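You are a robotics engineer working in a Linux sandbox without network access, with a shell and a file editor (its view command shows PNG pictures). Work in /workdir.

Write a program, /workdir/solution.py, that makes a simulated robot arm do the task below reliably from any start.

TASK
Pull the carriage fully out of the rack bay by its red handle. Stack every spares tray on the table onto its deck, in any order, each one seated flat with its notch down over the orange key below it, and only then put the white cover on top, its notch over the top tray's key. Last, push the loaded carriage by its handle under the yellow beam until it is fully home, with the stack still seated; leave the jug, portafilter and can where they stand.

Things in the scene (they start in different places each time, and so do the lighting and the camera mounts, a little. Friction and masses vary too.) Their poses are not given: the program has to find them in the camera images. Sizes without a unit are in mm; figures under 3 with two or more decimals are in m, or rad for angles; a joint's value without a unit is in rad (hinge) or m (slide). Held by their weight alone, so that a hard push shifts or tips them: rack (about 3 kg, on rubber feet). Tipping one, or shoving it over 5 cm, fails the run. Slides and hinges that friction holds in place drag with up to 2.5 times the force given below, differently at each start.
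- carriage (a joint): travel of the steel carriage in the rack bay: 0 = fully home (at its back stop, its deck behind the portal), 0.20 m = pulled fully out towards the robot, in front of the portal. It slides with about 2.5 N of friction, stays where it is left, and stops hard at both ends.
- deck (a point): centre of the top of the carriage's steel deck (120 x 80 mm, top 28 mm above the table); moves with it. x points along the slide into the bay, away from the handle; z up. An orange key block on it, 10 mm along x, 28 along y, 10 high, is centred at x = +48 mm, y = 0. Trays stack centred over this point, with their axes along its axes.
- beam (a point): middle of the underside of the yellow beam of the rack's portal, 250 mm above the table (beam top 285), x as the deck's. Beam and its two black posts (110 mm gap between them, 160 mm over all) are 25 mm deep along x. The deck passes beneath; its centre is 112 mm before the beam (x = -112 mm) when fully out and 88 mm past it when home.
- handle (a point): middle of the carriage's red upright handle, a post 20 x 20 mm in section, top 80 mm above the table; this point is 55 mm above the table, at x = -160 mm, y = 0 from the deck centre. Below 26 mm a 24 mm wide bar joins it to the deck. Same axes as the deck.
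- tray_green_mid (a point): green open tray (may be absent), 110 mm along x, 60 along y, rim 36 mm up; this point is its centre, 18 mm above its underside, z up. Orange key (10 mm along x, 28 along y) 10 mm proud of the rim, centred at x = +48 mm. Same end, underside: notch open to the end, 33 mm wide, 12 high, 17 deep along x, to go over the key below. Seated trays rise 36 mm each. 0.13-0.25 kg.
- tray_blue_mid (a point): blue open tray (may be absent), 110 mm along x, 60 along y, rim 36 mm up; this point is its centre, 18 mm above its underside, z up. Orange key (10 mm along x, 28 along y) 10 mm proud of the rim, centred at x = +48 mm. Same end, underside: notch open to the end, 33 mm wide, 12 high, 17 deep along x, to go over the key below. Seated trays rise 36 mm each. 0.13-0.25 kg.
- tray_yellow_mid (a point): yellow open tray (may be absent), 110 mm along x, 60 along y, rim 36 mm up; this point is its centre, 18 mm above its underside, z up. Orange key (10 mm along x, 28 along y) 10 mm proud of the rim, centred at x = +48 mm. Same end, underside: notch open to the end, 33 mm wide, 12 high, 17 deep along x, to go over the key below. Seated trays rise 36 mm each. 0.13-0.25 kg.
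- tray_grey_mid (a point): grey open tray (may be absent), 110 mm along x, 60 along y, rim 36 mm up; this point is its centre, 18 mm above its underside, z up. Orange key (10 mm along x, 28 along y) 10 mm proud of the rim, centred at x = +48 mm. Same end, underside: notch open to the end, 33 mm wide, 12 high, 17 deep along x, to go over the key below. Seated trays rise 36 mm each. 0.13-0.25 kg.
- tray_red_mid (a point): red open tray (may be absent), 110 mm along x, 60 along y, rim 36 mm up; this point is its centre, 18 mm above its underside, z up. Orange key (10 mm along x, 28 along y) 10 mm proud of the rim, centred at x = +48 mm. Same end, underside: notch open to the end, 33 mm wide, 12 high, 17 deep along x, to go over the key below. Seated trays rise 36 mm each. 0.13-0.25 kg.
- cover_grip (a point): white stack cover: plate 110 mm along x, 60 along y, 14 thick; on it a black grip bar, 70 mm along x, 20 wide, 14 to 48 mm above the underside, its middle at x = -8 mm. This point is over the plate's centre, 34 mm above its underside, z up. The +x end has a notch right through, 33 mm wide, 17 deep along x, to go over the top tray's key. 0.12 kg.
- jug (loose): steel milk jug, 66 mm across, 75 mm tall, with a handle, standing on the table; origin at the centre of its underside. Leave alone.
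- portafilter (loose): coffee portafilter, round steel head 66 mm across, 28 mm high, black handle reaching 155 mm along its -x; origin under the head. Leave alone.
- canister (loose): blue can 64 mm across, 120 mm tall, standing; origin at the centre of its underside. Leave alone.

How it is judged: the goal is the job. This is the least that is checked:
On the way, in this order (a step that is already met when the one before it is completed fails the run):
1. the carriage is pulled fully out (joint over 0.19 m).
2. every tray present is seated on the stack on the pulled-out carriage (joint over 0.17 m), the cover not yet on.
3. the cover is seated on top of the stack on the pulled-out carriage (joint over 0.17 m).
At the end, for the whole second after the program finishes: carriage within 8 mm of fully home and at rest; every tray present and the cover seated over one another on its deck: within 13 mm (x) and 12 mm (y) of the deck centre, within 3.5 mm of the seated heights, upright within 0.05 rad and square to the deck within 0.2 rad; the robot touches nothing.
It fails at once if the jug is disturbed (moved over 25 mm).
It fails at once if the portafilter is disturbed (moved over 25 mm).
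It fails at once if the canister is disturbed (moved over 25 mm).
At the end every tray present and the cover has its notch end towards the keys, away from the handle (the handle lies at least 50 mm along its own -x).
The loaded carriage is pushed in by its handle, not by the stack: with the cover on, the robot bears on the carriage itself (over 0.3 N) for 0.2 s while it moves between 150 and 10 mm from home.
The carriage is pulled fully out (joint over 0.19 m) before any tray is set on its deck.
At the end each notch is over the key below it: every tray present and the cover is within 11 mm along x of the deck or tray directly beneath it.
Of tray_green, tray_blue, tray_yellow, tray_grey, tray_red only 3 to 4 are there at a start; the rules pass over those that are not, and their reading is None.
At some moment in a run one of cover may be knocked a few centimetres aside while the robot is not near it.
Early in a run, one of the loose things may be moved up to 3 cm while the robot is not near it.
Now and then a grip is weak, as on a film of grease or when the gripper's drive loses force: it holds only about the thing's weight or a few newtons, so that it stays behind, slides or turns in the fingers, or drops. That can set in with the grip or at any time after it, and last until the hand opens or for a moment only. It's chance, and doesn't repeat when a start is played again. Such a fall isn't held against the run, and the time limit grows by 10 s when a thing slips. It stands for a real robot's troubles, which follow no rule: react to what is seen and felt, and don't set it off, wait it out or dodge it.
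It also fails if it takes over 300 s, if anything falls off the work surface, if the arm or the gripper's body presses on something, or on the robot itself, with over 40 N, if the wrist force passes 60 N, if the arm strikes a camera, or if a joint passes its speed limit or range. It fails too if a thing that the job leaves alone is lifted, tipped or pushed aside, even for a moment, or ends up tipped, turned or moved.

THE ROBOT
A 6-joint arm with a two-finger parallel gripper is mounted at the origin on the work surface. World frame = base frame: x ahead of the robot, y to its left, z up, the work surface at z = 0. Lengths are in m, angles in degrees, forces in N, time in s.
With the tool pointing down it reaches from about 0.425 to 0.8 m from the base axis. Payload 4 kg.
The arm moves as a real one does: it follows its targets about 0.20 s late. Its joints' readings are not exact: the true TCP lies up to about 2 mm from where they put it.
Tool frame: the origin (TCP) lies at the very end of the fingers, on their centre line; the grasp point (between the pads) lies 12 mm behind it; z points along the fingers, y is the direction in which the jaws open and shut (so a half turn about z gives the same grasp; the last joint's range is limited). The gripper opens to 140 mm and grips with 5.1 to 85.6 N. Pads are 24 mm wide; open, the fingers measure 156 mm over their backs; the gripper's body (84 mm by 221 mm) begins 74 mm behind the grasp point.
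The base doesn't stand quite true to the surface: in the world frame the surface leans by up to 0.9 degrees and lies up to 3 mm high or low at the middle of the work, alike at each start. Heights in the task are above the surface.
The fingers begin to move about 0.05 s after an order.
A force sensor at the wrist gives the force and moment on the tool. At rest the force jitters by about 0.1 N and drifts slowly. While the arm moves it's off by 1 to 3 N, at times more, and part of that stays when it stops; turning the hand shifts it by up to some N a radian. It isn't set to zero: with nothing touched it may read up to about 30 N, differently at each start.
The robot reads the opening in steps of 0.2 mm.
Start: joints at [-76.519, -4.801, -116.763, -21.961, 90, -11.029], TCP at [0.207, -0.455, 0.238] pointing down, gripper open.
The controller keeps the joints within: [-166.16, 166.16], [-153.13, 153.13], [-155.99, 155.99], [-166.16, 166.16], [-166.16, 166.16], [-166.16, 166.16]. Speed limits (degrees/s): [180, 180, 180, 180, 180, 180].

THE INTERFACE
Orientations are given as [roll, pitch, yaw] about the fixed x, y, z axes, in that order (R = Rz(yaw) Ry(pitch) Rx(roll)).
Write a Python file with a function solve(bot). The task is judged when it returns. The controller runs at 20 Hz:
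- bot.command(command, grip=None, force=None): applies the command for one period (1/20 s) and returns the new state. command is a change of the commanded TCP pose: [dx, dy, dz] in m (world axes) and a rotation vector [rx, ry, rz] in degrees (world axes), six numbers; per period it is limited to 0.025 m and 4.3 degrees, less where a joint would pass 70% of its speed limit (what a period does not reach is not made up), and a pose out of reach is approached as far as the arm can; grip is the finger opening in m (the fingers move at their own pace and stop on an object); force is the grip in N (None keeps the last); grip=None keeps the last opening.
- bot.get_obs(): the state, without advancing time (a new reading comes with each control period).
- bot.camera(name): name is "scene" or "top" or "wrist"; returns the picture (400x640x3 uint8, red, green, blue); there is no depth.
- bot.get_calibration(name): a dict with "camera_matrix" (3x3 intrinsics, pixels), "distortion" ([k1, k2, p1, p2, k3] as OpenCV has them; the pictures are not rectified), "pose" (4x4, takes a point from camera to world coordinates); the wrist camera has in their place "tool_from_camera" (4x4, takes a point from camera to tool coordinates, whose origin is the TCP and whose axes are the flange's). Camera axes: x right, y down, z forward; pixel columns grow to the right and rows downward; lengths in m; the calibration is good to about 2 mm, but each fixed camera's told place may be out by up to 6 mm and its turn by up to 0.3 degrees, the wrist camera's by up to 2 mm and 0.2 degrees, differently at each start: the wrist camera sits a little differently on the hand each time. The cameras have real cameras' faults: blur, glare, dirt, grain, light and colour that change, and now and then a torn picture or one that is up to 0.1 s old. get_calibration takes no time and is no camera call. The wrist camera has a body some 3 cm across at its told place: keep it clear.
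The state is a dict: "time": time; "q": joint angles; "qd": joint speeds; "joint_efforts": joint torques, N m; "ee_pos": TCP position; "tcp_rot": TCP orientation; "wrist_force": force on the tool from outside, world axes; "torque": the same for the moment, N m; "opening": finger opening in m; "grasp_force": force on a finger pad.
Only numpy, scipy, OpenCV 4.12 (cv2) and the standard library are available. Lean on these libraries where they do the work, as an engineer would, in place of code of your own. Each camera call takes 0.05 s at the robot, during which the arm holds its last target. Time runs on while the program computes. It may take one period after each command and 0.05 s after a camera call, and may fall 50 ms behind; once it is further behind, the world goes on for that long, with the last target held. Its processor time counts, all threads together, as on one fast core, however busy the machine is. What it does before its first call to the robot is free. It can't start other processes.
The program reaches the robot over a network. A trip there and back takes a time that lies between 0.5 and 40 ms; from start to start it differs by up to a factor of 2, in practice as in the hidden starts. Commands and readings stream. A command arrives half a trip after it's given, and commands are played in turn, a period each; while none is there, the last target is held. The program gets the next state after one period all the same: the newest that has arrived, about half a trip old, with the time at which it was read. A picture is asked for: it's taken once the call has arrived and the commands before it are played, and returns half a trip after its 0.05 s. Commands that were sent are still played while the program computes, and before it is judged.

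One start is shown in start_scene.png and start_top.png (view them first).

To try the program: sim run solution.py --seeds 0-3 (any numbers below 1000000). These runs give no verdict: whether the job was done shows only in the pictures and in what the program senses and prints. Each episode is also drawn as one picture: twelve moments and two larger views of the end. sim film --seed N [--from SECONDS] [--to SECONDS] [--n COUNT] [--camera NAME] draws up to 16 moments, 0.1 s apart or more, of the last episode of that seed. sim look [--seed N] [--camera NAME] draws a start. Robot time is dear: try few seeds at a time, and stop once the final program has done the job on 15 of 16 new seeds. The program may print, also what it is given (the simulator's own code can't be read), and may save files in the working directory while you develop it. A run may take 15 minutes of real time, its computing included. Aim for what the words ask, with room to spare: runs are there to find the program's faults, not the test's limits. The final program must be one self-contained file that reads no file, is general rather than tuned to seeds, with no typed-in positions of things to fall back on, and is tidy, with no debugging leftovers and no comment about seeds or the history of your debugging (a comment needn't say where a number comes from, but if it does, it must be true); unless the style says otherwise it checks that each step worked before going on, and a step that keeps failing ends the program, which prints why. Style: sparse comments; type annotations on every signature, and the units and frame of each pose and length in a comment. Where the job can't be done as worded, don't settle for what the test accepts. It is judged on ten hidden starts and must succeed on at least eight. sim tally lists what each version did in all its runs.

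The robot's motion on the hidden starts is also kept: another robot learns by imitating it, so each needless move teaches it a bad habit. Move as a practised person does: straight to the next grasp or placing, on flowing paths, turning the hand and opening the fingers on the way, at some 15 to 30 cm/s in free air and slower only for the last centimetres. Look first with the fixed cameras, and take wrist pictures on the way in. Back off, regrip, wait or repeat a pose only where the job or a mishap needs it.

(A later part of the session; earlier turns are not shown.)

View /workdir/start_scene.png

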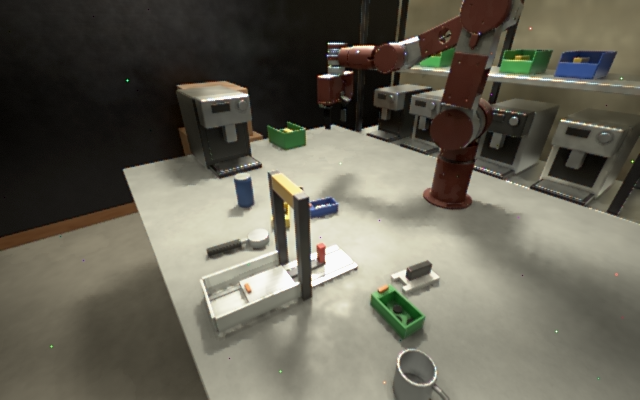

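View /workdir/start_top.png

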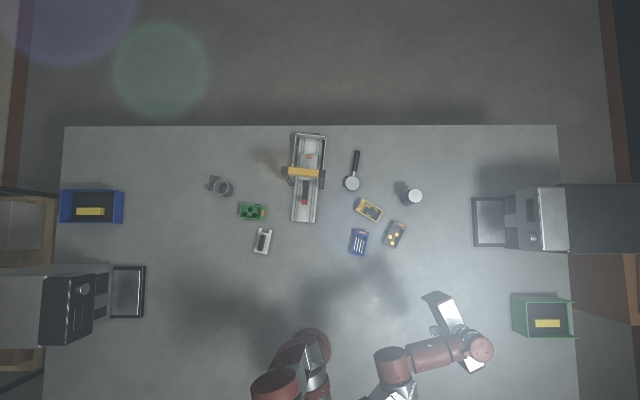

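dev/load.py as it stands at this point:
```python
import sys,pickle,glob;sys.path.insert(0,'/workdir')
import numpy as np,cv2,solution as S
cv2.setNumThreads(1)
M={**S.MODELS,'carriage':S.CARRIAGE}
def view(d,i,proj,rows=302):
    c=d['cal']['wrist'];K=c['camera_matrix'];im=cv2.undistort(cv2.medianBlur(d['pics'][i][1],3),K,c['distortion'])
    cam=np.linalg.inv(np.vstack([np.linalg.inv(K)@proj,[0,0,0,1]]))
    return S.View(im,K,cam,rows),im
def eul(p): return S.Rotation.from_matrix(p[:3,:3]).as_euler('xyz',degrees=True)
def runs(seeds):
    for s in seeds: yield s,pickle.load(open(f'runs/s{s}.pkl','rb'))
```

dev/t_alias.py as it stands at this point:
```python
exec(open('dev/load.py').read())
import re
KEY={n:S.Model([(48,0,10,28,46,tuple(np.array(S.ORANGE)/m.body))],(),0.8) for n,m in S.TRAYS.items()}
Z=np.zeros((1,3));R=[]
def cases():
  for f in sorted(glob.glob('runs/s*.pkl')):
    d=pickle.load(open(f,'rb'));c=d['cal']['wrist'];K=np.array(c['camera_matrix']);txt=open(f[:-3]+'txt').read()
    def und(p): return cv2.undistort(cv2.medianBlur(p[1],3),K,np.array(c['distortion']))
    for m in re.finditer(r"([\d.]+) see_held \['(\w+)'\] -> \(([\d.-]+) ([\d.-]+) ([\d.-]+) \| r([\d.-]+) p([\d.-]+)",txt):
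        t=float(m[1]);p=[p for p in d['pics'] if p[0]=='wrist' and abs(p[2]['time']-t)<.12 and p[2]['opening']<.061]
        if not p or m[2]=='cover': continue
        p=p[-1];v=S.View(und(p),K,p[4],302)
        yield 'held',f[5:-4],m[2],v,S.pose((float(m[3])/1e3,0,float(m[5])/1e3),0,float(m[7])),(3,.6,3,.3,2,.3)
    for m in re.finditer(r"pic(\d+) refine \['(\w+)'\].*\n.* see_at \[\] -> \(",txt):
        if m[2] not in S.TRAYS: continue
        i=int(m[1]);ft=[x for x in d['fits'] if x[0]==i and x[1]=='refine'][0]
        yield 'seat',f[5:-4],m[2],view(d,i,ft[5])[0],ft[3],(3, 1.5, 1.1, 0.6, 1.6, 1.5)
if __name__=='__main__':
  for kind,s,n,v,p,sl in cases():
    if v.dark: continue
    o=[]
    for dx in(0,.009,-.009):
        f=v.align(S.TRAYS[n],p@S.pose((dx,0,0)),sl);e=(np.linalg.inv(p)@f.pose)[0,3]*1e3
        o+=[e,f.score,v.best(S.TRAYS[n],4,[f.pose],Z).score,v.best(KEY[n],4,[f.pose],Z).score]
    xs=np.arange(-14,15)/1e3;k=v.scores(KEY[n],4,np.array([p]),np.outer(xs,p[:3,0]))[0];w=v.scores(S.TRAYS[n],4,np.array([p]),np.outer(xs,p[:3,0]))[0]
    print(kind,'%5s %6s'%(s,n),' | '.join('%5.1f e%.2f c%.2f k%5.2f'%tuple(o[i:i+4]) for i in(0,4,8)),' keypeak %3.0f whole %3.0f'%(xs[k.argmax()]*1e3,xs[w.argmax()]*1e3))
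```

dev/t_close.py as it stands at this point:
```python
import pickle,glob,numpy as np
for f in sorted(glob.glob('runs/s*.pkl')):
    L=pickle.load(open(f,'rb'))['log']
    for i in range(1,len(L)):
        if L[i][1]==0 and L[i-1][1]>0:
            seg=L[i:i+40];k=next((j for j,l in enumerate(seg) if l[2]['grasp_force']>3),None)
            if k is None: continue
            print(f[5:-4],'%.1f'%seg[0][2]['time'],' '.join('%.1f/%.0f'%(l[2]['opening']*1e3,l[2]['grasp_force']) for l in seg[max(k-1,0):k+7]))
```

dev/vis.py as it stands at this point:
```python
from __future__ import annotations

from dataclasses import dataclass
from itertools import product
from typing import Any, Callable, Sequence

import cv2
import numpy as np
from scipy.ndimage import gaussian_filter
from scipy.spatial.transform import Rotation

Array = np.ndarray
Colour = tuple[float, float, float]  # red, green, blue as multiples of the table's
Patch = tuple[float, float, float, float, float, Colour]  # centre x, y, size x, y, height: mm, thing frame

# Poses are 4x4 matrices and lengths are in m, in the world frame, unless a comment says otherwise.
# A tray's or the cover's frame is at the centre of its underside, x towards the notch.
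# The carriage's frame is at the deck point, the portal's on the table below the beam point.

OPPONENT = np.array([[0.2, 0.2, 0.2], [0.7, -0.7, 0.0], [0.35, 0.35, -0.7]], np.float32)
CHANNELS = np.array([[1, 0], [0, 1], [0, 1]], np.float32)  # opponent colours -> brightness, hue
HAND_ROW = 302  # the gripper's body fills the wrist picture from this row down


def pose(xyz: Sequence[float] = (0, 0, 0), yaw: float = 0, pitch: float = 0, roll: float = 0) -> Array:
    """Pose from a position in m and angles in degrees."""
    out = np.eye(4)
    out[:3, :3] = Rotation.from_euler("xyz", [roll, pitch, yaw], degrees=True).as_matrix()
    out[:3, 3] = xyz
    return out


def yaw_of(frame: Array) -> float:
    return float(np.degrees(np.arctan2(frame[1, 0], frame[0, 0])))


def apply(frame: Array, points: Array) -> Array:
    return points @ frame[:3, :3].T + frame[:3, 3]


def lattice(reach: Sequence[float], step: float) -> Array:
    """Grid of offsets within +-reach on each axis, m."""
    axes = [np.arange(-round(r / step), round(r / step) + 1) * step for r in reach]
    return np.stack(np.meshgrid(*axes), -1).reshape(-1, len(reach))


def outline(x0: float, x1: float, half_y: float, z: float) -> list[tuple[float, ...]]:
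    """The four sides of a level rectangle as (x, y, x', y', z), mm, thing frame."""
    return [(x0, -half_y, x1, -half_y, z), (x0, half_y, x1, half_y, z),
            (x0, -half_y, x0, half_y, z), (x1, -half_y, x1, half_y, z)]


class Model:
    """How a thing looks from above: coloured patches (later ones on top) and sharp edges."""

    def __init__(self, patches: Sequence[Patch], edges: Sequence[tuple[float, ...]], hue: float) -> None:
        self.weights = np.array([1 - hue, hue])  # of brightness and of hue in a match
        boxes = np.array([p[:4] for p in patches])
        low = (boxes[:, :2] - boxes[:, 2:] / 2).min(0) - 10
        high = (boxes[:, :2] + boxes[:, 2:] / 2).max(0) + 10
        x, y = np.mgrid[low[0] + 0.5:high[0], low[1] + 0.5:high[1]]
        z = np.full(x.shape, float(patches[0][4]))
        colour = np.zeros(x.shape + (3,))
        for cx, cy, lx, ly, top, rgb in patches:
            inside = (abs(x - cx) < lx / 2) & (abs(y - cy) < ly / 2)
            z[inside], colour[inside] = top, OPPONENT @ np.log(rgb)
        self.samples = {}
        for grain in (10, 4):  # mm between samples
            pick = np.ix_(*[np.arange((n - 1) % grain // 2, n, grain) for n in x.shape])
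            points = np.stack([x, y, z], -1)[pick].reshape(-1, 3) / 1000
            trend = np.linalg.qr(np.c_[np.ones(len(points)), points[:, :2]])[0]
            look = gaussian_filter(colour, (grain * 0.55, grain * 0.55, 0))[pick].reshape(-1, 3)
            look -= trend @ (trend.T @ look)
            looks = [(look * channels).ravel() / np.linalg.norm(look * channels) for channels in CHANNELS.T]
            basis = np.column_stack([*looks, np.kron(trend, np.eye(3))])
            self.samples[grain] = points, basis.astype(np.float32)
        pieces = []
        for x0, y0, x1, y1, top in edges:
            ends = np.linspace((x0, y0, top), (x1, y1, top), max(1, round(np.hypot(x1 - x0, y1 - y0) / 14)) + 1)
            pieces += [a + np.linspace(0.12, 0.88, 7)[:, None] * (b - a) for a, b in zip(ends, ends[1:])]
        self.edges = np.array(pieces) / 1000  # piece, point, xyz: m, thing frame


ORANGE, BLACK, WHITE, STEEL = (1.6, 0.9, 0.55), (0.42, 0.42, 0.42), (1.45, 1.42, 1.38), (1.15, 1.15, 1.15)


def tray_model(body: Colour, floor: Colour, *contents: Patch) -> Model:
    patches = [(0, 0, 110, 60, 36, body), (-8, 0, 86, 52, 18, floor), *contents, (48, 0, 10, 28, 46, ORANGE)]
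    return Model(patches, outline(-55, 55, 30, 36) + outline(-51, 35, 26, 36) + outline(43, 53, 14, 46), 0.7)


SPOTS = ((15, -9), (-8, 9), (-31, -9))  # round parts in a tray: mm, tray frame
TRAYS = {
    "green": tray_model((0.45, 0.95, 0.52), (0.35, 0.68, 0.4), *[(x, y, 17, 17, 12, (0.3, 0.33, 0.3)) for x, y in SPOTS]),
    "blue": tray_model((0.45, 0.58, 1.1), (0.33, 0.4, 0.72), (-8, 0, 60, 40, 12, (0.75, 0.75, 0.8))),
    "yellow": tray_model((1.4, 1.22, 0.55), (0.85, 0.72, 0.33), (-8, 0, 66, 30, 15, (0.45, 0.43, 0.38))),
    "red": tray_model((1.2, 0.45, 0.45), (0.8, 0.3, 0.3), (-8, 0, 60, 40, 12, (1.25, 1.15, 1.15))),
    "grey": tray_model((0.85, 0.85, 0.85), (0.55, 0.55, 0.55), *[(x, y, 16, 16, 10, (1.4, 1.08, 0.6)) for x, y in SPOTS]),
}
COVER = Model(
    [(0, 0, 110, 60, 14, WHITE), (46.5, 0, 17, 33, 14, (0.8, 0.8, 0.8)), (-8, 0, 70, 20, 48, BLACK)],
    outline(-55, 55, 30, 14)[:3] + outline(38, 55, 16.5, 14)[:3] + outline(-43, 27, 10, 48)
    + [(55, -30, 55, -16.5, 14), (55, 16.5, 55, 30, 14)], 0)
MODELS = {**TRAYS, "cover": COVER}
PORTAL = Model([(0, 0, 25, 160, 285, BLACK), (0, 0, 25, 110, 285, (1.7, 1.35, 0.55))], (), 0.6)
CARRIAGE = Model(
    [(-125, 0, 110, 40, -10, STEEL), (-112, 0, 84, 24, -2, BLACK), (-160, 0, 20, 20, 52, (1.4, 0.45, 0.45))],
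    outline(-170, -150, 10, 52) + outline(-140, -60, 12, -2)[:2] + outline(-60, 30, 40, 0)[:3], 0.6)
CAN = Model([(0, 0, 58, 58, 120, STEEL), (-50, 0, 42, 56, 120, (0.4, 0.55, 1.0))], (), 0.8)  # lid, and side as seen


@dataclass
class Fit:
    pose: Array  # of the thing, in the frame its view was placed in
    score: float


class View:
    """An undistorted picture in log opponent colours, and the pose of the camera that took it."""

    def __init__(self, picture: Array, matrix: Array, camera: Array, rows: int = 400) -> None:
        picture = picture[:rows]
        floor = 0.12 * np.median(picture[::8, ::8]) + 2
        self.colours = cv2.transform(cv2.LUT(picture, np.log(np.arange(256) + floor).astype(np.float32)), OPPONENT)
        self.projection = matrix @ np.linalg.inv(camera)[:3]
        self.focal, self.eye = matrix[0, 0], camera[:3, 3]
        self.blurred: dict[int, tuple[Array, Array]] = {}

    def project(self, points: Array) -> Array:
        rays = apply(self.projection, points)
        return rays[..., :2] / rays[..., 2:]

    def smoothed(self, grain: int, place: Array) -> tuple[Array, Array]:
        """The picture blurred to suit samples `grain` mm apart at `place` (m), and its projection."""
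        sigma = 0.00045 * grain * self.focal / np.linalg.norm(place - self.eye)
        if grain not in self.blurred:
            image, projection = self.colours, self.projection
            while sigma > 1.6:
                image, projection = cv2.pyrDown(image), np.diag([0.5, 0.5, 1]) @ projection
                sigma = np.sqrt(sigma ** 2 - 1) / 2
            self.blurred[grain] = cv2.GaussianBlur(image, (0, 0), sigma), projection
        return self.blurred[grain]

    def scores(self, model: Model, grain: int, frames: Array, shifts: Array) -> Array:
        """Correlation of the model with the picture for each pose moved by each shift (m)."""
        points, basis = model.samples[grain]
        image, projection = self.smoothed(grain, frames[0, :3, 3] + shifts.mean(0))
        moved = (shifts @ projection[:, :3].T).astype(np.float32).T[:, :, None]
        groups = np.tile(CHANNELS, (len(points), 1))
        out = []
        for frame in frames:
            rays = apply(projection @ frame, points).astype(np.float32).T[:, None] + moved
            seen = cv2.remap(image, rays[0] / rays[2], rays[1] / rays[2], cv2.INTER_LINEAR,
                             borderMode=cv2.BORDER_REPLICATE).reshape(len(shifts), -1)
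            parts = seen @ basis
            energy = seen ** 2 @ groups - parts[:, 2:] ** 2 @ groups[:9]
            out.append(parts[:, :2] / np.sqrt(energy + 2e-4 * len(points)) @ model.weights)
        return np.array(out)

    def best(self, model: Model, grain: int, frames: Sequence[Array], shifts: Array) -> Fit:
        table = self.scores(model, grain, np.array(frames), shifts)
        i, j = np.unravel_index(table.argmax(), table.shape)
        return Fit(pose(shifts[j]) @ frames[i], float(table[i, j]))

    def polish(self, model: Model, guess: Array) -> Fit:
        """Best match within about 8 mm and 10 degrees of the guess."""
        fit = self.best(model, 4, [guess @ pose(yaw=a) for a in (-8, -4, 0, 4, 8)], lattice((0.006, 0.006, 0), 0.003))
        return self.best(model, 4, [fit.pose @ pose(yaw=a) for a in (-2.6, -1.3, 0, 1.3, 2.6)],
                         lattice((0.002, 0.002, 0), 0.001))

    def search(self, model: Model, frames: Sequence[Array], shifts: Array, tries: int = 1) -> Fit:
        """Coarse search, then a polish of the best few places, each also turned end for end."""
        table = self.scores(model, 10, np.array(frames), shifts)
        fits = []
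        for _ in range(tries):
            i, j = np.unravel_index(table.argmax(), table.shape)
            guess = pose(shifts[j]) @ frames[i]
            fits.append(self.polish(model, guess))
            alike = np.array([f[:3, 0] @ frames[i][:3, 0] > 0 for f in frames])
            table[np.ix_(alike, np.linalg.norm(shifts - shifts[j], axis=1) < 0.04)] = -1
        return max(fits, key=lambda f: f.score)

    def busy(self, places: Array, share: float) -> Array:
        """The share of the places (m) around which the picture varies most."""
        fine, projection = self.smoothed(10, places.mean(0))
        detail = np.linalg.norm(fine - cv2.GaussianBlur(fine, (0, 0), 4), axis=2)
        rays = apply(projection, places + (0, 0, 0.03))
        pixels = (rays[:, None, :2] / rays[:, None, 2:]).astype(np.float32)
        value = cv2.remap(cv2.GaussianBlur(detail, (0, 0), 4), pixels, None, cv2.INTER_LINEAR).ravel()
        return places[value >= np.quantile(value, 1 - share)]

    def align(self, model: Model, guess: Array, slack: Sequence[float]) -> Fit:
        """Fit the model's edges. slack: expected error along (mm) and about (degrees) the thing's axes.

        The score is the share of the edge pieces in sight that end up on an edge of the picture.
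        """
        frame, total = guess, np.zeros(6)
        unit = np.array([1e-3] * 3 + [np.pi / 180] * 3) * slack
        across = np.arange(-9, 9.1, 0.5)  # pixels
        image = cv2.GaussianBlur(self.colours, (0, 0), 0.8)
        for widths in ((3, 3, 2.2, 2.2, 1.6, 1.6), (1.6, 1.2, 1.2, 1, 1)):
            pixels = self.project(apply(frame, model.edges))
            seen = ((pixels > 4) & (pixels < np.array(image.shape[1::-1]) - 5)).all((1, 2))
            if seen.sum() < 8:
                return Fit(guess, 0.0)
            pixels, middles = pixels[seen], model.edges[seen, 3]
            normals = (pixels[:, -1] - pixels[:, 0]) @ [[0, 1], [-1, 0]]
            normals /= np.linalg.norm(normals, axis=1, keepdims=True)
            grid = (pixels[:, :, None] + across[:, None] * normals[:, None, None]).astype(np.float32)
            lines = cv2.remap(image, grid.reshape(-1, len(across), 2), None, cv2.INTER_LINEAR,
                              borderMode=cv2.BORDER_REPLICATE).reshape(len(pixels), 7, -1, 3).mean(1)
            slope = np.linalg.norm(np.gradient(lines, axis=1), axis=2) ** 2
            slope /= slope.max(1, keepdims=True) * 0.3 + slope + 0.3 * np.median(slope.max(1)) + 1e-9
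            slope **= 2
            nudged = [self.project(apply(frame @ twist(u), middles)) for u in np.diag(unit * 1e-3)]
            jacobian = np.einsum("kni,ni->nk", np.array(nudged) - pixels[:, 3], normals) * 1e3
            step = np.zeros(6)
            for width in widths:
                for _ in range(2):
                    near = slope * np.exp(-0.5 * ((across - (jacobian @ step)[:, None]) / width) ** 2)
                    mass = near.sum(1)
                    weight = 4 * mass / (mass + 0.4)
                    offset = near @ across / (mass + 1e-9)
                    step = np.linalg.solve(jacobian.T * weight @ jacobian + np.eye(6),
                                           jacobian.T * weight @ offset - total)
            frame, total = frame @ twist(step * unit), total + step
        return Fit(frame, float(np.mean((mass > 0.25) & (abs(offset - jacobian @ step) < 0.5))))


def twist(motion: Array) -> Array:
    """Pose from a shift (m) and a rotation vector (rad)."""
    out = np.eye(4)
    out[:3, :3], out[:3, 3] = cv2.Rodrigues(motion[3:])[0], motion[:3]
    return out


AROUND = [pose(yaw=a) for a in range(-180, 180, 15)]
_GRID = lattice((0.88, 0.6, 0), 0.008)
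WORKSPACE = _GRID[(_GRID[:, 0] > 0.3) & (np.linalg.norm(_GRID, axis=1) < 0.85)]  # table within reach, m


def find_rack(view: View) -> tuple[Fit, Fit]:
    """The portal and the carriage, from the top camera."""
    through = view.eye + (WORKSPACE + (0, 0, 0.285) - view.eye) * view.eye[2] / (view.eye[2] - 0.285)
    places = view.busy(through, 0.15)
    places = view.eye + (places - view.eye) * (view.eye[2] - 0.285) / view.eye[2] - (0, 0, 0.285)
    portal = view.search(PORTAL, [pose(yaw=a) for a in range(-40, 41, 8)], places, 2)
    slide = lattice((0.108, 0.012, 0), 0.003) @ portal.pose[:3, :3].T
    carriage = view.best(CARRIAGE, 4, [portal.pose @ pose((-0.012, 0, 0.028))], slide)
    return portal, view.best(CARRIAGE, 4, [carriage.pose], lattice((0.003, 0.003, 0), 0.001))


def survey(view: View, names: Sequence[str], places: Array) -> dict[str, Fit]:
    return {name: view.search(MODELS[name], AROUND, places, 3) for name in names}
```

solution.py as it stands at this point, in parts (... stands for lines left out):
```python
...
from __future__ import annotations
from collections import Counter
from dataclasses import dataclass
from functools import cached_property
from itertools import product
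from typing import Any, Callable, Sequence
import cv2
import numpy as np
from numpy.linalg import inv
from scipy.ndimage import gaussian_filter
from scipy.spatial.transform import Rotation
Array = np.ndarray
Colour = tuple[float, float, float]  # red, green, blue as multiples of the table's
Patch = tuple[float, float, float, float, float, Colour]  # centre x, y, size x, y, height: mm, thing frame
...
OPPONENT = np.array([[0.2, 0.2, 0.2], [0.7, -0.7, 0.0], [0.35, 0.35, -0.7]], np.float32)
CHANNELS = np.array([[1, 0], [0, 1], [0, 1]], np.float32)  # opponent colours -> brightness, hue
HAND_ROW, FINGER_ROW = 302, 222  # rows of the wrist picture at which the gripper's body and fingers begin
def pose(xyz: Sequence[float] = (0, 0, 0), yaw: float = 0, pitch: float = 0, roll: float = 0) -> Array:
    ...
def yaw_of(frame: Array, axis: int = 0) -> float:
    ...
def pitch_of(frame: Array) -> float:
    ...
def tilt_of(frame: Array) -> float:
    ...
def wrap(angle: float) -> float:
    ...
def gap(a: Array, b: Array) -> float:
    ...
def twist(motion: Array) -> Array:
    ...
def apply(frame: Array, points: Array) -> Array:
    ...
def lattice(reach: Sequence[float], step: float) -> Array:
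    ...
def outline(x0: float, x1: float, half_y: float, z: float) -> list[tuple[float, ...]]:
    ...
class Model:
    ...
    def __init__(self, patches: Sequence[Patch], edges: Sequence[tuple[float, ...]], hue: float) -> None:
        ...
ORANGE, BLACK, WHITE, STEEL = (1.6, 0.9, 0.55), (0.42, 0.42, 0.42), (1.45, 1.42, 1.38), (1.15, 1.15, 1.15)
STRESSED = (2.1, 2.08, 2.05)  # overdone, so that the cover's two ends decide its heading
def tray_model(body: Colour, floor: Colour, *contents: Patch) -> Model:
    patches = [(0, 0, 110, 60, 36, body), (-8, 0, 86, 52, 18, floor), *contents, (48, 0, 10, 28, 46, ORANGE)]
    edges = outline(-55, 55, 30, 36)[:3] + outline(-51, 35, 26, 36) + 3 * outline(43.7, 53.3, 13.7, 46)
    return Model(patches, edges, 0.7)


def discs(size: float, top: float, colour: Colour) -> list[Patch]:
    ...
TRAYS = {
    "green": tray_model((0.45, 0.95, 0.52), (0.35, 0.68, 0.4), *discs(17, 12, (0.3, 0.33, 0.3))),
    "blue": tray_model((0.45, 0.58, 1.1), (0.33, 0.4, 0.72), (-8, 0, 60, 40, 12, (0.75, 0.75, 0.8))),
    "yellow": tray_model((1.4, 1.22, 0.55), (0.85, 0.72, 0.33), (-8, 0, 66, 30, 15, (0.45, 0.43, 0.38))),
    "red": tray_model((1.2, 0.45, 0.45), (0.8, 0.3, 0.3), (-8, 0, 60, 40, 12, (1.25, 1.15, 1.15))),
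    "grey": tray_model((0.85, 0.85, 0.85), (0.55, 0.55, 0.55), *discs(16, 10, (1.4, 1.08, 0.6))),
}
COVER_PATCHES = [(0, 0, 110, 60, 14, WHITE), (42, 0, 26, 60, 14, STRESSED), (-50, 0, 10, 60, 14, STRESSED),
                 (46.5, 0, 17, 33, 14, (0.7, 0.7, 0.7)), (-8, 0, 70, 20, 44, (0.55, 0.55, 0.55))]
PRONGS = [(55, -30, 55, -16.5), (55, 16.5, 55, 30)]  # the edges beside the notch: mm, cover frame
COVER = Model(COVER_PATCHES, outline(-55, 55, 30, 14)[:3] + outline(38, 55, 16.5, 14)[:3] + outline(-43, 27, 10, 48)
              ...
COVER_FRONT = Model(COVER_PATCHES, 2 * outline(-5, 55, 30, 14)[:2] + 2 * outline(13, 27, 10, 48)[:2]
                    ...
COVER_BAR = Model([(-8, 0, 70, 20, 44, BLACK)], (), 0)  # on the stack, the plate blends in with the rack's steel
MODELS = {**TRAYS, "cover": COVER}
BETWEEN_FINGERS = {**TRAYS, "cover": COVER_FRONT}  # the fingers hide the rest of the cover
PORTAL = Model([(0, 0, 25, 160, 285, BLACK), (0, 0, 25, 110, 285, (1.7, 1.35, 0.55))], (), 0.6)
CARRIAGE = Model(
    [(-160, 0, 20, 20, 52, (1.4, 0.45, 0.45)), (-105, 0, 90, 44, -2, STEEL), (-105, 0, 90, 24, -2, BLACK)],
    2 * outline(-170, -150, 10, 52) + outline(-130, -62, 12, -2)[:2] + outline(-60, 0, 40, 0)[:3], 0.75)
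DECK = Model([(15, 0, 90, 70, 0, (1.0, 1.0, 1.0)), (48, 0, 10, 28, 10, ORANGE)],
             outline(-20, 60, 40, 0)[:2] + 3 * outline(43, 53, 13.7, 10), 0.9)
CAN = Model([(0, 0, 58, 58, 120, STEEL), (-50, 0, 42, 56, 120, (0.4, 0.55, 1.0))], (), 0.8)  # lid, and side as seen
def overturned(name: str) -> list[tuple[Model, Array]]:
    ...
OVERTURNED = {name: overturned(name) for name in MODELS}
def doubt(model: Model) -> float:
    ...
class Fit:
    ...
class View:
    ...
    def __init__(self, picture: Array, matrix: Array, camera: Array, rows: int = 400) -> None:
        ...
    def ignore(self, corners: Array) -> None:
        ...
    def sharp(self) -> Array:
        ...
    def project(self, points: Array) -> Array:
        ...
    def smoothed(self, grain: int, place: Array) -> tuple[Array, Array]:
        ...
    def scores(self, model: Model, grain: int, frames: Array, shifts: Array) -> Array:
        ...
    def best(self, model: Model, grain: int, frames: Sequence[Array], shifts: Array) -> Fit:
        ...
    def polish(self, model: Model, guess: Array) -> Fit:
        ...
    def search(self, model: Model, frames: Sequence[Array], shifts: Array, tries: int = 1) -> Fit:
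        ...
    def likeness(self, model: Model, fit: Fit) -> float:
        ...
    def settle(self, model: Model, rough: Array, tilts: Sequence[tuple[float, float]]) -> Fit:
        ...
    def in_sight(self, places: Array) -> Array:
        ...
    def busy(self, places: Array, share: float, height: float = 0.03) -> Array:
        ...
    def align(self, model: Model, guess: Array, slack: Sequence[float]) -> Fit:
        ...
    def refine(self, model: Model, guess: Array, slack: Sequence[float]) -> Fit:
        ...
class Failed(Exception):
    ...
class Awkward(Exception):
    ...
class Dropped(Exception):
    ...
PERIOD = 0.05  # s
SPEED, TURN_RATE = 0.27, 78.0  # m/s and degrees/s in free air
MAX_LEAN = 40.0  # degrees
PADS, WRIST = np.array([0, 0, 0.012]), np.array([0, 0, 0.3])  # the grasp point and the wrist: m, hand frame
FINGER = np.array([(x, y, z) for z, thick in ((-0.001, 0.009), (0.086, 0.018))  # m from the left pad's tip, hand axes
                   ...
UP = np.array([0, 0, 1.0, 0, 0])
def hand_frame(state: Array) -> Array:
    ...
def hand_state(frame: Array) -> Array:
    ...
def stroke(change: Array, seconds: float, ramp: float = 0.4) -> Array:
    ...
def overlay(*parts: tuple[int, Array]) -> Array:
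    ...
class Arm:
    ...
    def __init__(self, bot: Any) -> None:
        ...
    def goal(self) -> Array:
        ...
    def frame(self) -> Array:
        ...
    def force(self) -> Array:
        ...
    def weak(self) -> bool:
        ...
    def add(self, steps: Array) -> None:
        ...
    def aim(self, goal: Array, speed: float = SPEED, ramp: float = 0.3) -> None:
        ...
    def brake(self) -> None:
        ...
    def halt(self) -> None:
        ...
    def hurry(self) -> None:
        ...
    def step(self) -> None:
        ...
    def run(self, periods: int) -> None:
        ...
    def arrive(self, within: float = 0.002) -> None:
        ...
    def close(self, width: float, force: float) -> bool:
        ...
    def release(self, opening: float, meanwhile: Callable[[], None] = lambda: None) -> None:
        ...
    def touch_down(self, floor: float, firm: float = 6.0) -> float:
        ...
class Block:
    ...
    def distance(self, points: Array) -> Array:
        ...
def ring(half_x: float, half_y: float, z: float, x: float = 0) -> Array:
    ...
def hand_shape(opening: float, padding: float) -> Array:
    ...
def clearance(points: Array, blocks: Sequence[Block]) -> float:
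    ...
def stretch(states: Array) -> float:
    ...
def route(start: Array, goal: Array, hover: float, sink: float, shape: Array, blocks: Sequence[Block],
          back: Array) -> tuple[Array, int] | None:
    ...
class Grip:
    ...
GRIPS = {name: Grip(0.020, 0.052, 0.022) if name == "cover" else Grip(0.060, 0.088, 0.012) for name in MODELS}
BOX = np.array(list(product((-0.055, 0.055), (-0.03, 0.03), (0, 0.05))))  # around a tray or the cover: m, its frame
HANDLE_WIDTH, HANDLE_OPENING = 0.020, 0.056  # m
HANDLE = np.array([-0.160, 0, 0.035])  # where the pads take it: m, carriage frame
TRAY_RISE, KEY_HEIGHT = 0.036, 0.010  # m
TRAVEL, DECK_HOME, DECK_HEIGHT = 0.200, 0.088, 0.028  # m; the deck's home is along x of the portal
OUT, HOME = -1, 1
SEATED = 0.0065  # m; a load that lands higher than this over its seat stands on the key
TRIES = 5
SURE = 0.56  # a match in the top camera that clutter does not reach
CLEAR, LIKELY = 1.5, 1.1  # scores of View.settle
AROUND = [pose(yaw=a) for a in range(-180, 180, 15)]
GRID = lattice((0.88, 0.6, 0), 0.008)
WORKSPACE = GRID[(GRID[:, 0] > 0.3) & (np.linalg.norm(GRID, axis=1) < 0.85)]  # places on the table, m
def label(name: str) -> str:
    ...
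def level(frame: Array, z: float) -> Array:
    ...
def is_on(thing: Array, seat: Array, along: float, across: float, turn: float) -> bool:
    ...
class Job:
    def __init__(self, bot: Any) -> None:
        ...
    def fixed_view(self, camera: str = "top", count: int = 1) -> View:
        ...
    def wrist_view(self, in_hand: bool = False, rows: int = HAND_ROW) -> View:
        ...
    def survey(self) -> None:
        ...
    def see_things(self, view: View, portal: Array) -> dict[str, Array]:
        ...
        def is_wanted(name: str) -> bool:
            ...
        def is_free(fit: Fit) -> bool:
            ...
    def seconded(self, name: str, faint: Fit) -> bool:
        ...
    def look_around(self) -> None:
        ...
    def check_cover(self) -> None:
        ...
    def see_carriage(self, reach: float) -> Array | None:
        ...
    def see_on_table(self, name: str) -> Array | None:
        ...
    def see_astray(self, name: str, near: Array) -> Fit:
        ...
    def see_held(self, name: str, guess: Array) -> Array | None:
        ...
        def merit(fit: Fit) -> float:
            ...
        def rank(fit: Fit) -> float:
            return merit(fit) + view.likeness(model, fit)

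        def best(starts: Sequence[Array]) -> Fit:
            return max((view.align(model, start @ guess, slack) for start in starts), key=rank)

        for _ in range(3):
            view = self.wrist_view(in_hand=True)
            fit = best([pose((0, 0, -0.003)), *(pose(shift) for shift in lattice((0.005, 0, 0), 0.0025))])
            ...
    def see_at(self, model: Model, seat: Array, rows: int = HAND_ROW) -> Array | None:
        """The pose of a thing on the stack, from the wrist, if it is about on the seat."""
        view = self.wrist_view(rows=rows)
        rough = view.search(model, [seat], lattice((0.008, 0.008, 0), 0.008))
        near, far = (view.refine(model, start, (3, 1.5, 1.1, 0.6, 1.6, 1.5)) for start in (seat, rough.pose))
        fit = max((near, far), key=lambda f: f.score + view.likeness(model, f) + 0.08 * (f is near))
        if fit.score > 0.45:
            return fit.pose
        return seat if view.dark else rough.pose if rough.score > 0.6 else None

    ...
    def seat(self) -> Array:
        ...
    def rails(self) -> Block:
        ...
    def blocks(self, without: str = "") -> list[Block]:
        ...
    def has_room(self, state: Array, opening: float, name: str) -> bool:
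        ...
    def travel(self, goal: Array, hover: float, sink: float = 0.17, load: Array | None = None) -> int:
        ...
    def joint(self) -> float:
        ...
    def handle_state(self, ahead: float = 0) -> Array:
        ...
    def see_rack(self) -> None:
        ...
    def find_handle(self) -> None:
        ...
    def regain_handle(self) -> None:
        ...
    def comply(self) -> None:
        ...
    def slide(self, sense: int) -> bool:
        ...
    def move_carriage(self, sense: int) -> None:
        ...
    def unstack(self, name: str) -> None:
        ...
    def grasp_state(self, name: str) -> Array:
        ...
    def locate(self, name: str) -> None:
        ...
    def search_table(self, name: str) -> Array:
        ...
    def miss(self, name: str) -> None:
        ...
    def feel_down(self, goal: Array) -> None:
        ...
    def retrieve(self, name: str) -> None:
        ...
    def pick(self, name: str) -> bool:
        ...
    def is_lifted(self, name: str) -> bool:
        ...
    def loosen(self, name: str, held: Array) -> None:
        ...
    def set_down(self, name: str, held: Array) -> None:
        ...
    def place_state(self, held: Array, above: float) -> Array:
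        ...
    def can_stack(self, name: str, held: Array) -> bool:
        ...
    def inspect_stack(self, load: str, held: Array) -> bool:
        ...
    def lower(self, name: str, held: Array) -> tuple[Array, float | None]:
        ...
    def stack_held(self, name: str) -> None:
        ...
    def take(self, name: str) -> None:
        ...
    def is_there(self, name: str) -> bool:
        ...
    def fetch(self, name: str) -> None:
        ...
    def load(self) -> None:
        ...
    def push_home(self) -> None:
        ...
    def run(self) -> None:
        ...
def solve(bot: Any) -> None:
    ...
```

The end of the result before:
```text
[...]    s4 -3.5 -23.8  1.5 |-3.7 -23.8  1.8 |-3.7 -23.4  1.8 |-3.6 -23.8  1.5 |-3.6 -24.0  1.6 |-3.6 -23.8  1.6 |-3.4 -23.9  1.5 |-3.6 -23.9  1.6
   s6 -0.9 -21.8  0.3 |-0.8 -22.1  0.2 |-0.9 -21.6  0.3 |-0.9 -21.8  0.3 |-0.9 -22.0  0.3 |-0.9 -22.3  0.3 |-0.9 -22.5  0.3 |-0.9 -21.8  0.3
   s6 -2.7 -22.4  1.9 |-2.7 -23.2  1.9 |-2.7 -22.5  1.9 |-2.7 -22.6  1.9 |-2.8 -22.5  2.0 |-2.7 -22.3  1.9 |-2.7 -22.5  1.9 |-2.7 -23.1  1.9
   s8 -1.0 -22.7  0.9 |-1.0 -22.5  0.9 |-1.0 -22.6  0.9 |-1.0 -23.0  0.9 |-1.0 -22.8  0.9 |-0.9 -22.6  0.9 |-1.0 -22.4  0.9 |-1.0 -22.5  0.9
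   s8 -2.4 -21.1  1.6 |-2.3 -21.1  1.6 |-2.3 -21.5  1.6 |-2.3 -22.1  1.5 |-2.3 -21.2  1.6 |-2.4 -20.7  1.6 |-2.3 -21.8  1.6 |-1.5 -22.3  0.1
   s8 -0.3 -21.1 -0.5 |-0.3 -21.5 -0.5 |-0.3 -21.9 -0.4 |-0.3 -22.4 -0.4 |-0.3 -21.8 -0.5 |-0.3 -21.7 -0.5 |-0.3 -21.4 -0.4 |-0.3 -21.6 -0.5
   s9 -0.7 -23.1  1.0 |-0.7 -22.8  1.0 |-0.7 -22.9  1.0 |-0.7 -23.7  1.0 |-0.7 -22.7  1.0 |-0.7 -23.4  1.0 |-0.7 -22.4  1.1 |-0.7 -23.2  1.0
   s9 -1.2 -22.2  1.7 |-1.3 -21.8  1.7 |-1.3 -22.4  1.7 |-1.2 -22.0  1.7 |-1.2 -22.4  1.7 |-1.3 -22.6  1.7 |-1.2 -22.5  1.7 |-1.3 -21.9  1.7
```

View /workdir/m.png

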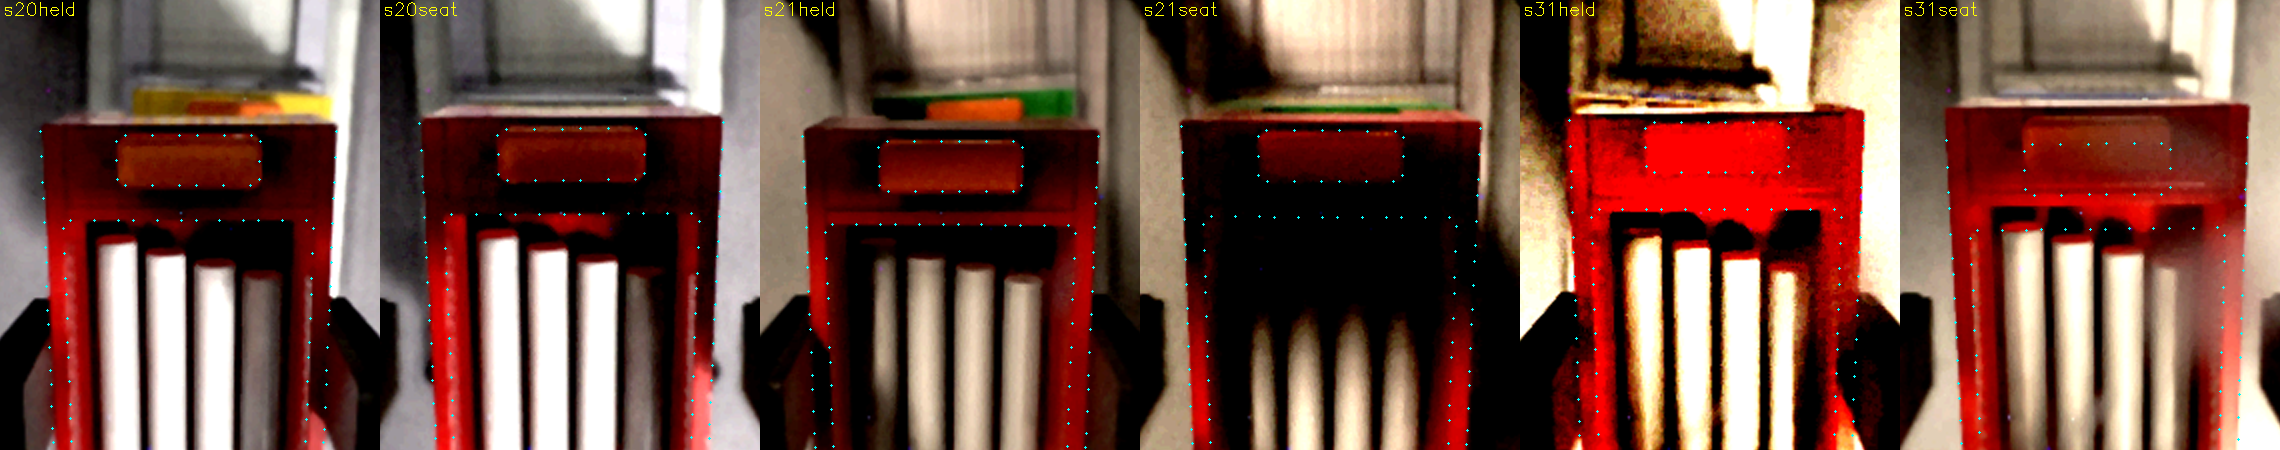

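```bash
cd /workdir && cat > dev/t_alias2.py <<'E'
import sys,importlib.util,re,collections;sys.path.insert(0,'dev')
from load import *
from multiprocessing import Pool
def mod(src,name):
    import types;m=types.ModuleType(name);sys.modules[name]=m;exec(compile(src,name,'exec'),m.__dict__);return m
new=open('solution.py').read()
V={'old':open('dev/v8.py').read(),'new':new}
exec(open('dev/variants.py').read())
V={k:mod(s,'m_'+k.replace(' ','_')) for k,s in V.items()}
class A:
    def brake(s): pass
def job(M,im,K,cam,fingers):
    j=M.Job.__new__(M.Job);j.arm=A();j.mount=cam.copy();j.mount_slack=.5
    def wv(in_hand=False,rows=302):
        v=M.View(im,K,cam,rows)
        for f in fingers: v.ignore(f)
        return v
    j.wrist_view=wv;return j
def one(f):
    rng=np.random.default_rng(1);out=[]
    d=pickle.load(open(f,'rb'));c=d['cal']['wrist'];K=np.array(c['camera_matrix']);txt=open(f[:-3]+'txt').read()
    def und(p): return cv2.undistort(cv2.medianBlur(np.clip(p[1]+rng.normal(0,2,p[1].shape),0,255).astype('u1'),3),K,np.array(c['distortion']))
    def fing(hand,p): return [S.apply(hand,(S.FINGER+(0,p[3]['opening']/2,0))*(1,s,1)) for s in(1,-1)]
    for m in re.finditer(r"([\d.]+) see_held \['(\w+)'\] -> \(([\d.-]+) ([\d.-]+) ([\d.-]+) \| r([\d.-]+) p([\d.-]+)",txt):
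        t=float(m[1]);p=[p for p in d['pics'] if p[0]=='wrist' and abs(p[2]['time']-t)<.12 and p[2]['opening']<.061]
        if not p: continue
        p=p[-1];x,z,pi=float(m[3])/1e3,float(m[5])/1e3,float(m[7]);z0=-S.GRIPS[m[2]].height-.0015
        if abs(z-z0)>.006: continue
        for dx in(-5,-3,-1.5,0,0,1.5,3,5):
            im=und(p)
            for k,M in V.items():
                h=job(M,im,K,p[4],fing(np.eye(4),p)).see_held(m[2],S.pose((x+dx/1e3,0,z0)))
                e=dx if h is None else (h[0,3]-x)*1e3
                out.append(('held',m[2]=='cover',k,f[5:-4]+m[2],dx,h is None,e,0 if h is None else S.pitch_of(h),0 if h is None else (h[2,3]-z)*1e3))
    for m in re.finditer(r"pic(\d+) refine \['(\w+)'\].*\n.* see_at \[\] -> \(",txt):
        if m[2] not in S.MODELS: continue
        i=int(m[1]);ft=max([x for x in d['fits'] if x[0]==i and x[1]=='refine'],key=lambda x:x[4]);p=d['pics'][i]
        if ft[4]<.5: continue
        cam=np.linalg.inv(np.vstack([np.linalg.inv(K)@ft[5],[0,0,0,1]]));ref=ft[3]
        seat0=[x for x in d['fits'] if x[0]==i and x[1]=='refine'][0][6];base=seat0.copy();base[:2,3]=ref[:2,3]
        if f[5:-4]=='s31' and m[2]=='red': base[0,3]=.6148
        for dx in(-3,-2,-1,0,2,8,10):
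            im=und(p);seat=base@S.pose((dx/1e3,0,0))
            for k,M in V.items():
                h=job(M,im,K,cam,fing(cam@np.linalg.inv(p[4]),p)).see_at(M.BETWEEN_FINGERS[m[2]],seat)
                out.append(('seat',m[2]=='cover',k,f[5:-4]+m[2],dx,h is not None and S.is_on(h,seat,.0065,.004,3)))
    return out
R=sum(Pool(8).map(one,sorted(glob.glob('runs/s*.pkl'))),[])
for cov in(False,True):
    for k in V:
        H=[r for r in R if r[:3]==('held',cov,k)];Q=[r for r in R if r[:3]==('seat',cov,k)]
        print('cover' if cov else 'tray ','%-8s'%k,'held n',len(H),'none',sum(r[5] for r in H),'>3.5:',sum(abs(r[6])>3.5 for r in H),'>6:',sum(abs(r[6])>6 for r in H),'pitch>4',sum(abs(r[7])>4 for r in H),'z>4',sum(abs(r[8])>4 for r in H),
          '| false alarm %d/%d'%(sum(not r[5] for r in Q if r[4]<5),sum(r[4]<5 for r in Q)),'missed %d/%d'%(sum(r[5] for r in Q if r[4]>5),sum(r[4]>5 for r in Q)))
        if len(sys.argv)>1: print('     ',collections.Counter(r[3] for r in H if abs(r[6])>3.5 and not r[5]),collections.Counter(r[3] for r in Q if r[5]==(r[4]>5)))
E
cat > dev/variants.py <<'E'
def rep(s,a,b):
    assert a in s,a
    return s.replace(a,b)
V['narrow']=rep(new,"lattice((0.005, 0, 0), 0.0025)","lattice((0.002, 0, 0), 0.002)")
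V['front']=rep(new,"outline(-55, 55, 30, 36)[:3] +","outline(-55, 55, 30, 36) +")
V['double']=rep(rep(new,"merit(fit) + view.likeness","merit(fit) + 2 * view.likeness"),"f.score + view.likeness","f.score + 2 * view.likeness")
E
nproc; time python3 dev/t_alias2.py v
```

```text
4
tray  old      held n 664 none 1 >3.5: 19 >6: 10 pitch>4 17 z>4 0 | false alarm 0/270 missed 9/108
      Counter({'s6blue': 3, 's4green': 2, 's6red': 2, 's1grey': 1, 's11green': 1, 's20red': 1, 's21red': 1, 's22green': 1, 's23green': 1, 's23red': 1, 's31yellow': 1, 's31red': 1, 's4red': 1, 's4grey': 1, 's9blue': 1}) Counter({'s20red': 2, 's21red': 2, 's31red': 2, 's1blue': 1, 's1red': 1, 's11red': 1})
tray  new      held n 664 none 0 >3.5: 5 >6: 0 pitch>4 10 z>4 0 | false alarm 0/270 missed 6/108
      Counter({'s20red': 2, 's1grey': 1, 's31grey': 1, 's31red': 1}) Counter({'s21red': 2, 's31red': 2, 's1blue': 1, 's20red': 1})
tray  narrow   held n 664 none 1 >3.5: 13 >6: 3 pitch>4 20 z>4 0 | false alarm 0/270 missed 6/108
      Counter({'s11green': 2, 's6blue': 2, 's1grey': 1, 's20red': 1, 's21red': 1, 's22green': 1, 's23red': 1, 's31grey': 1, 's31yellow': 1, 's31red': 1, 's4green': 1}) Counter({'s21red': 2, 's31red': 2, 's1blue': 1, 's20red': 1})
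tray  front    held n 664 none 1 >3.5: 4 >6: 0 pitch>4 5 z>4 0 | false alarm 1/270 missed 7/108
      Counter({'s6red': 2, 's31red': 1}) Counter({'s1blue': 2, 's20red': 2, 's21red': 2, 's31red': 2})
tray  double   held n 664 none 1 >3.5: 3 >6: 0 pitch>4 11 z>4 0 | false alarm 0/270 missed 6/108
      Counter({'s1grey': 1, 's31grey': 1, 's31red': 1}) Counter({'s21red': 2, 's31red': 2, 's1blue': 1, 's20red': 1})
cover old      held n 208 none 10 >3.5: 13 >6: 9 pitch>4 9 z>4 0 | false alarm 6/90 missed 7/36
      Counter({'s11cover': 2, 's3cover': 2, 's8cover': 2, 's1cover': 1, 's22cover': 1, 's31cover': 1, 's9cover': 1}) Counter({'s32cover': 3, 's3cover': 2, 's33cover': 2, 's8cover': 2, 's1cover': 1, 's20cover': 1, 's221cover': 1, 's23cover': 1})
cover new      held n 208 none 9 >3.5: 3 >6: 0 pitch>4 6 z>4 0 | false alarm 6/90 missed 2/36
      Counter() Counter({'s22cover': 2, 's32cover': 2, 's20cover': 1, 's221cover': 1, 's33cover': 1, 's8cover': 1})
cover narrow   held n 208 none 10 >3.5: 4 >6: 1 pitch>4 10 z>4 1 | false alarm 6/90 missed 2/36
      Counter({'s221cover': 1}) Counter({'s22cover': 2, 's32cover': 2, 's20cover': 1, 's221cover': 1, 's33cover': 1, 's8cover': 1})
cover front    held n 208 none 9 >3.5: 3 >6: 0 pitch>4 6 z>4 0 | false alarm 6/90 missed 2/36
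      Counter() Counter({'s22cover': 2, 's32cover': 2, 's20cover': 1, 's221cover': 1, 's33cover': 1, 's8cover': 1})
cover double   held n 208 none 9 >3.5: 3 >6: 0 pitch>4 3 z>4 0 | false alarm 11/90 missed 1/36
      Counter() Counter({'s22cover': 5, 's21cover': 2, 's32cover': 2, 's221cover': 1, 's33cover': 1, 's8cover': 1})

real	0m51.138s
user	3m4.475s
sys	0m2.995s
```

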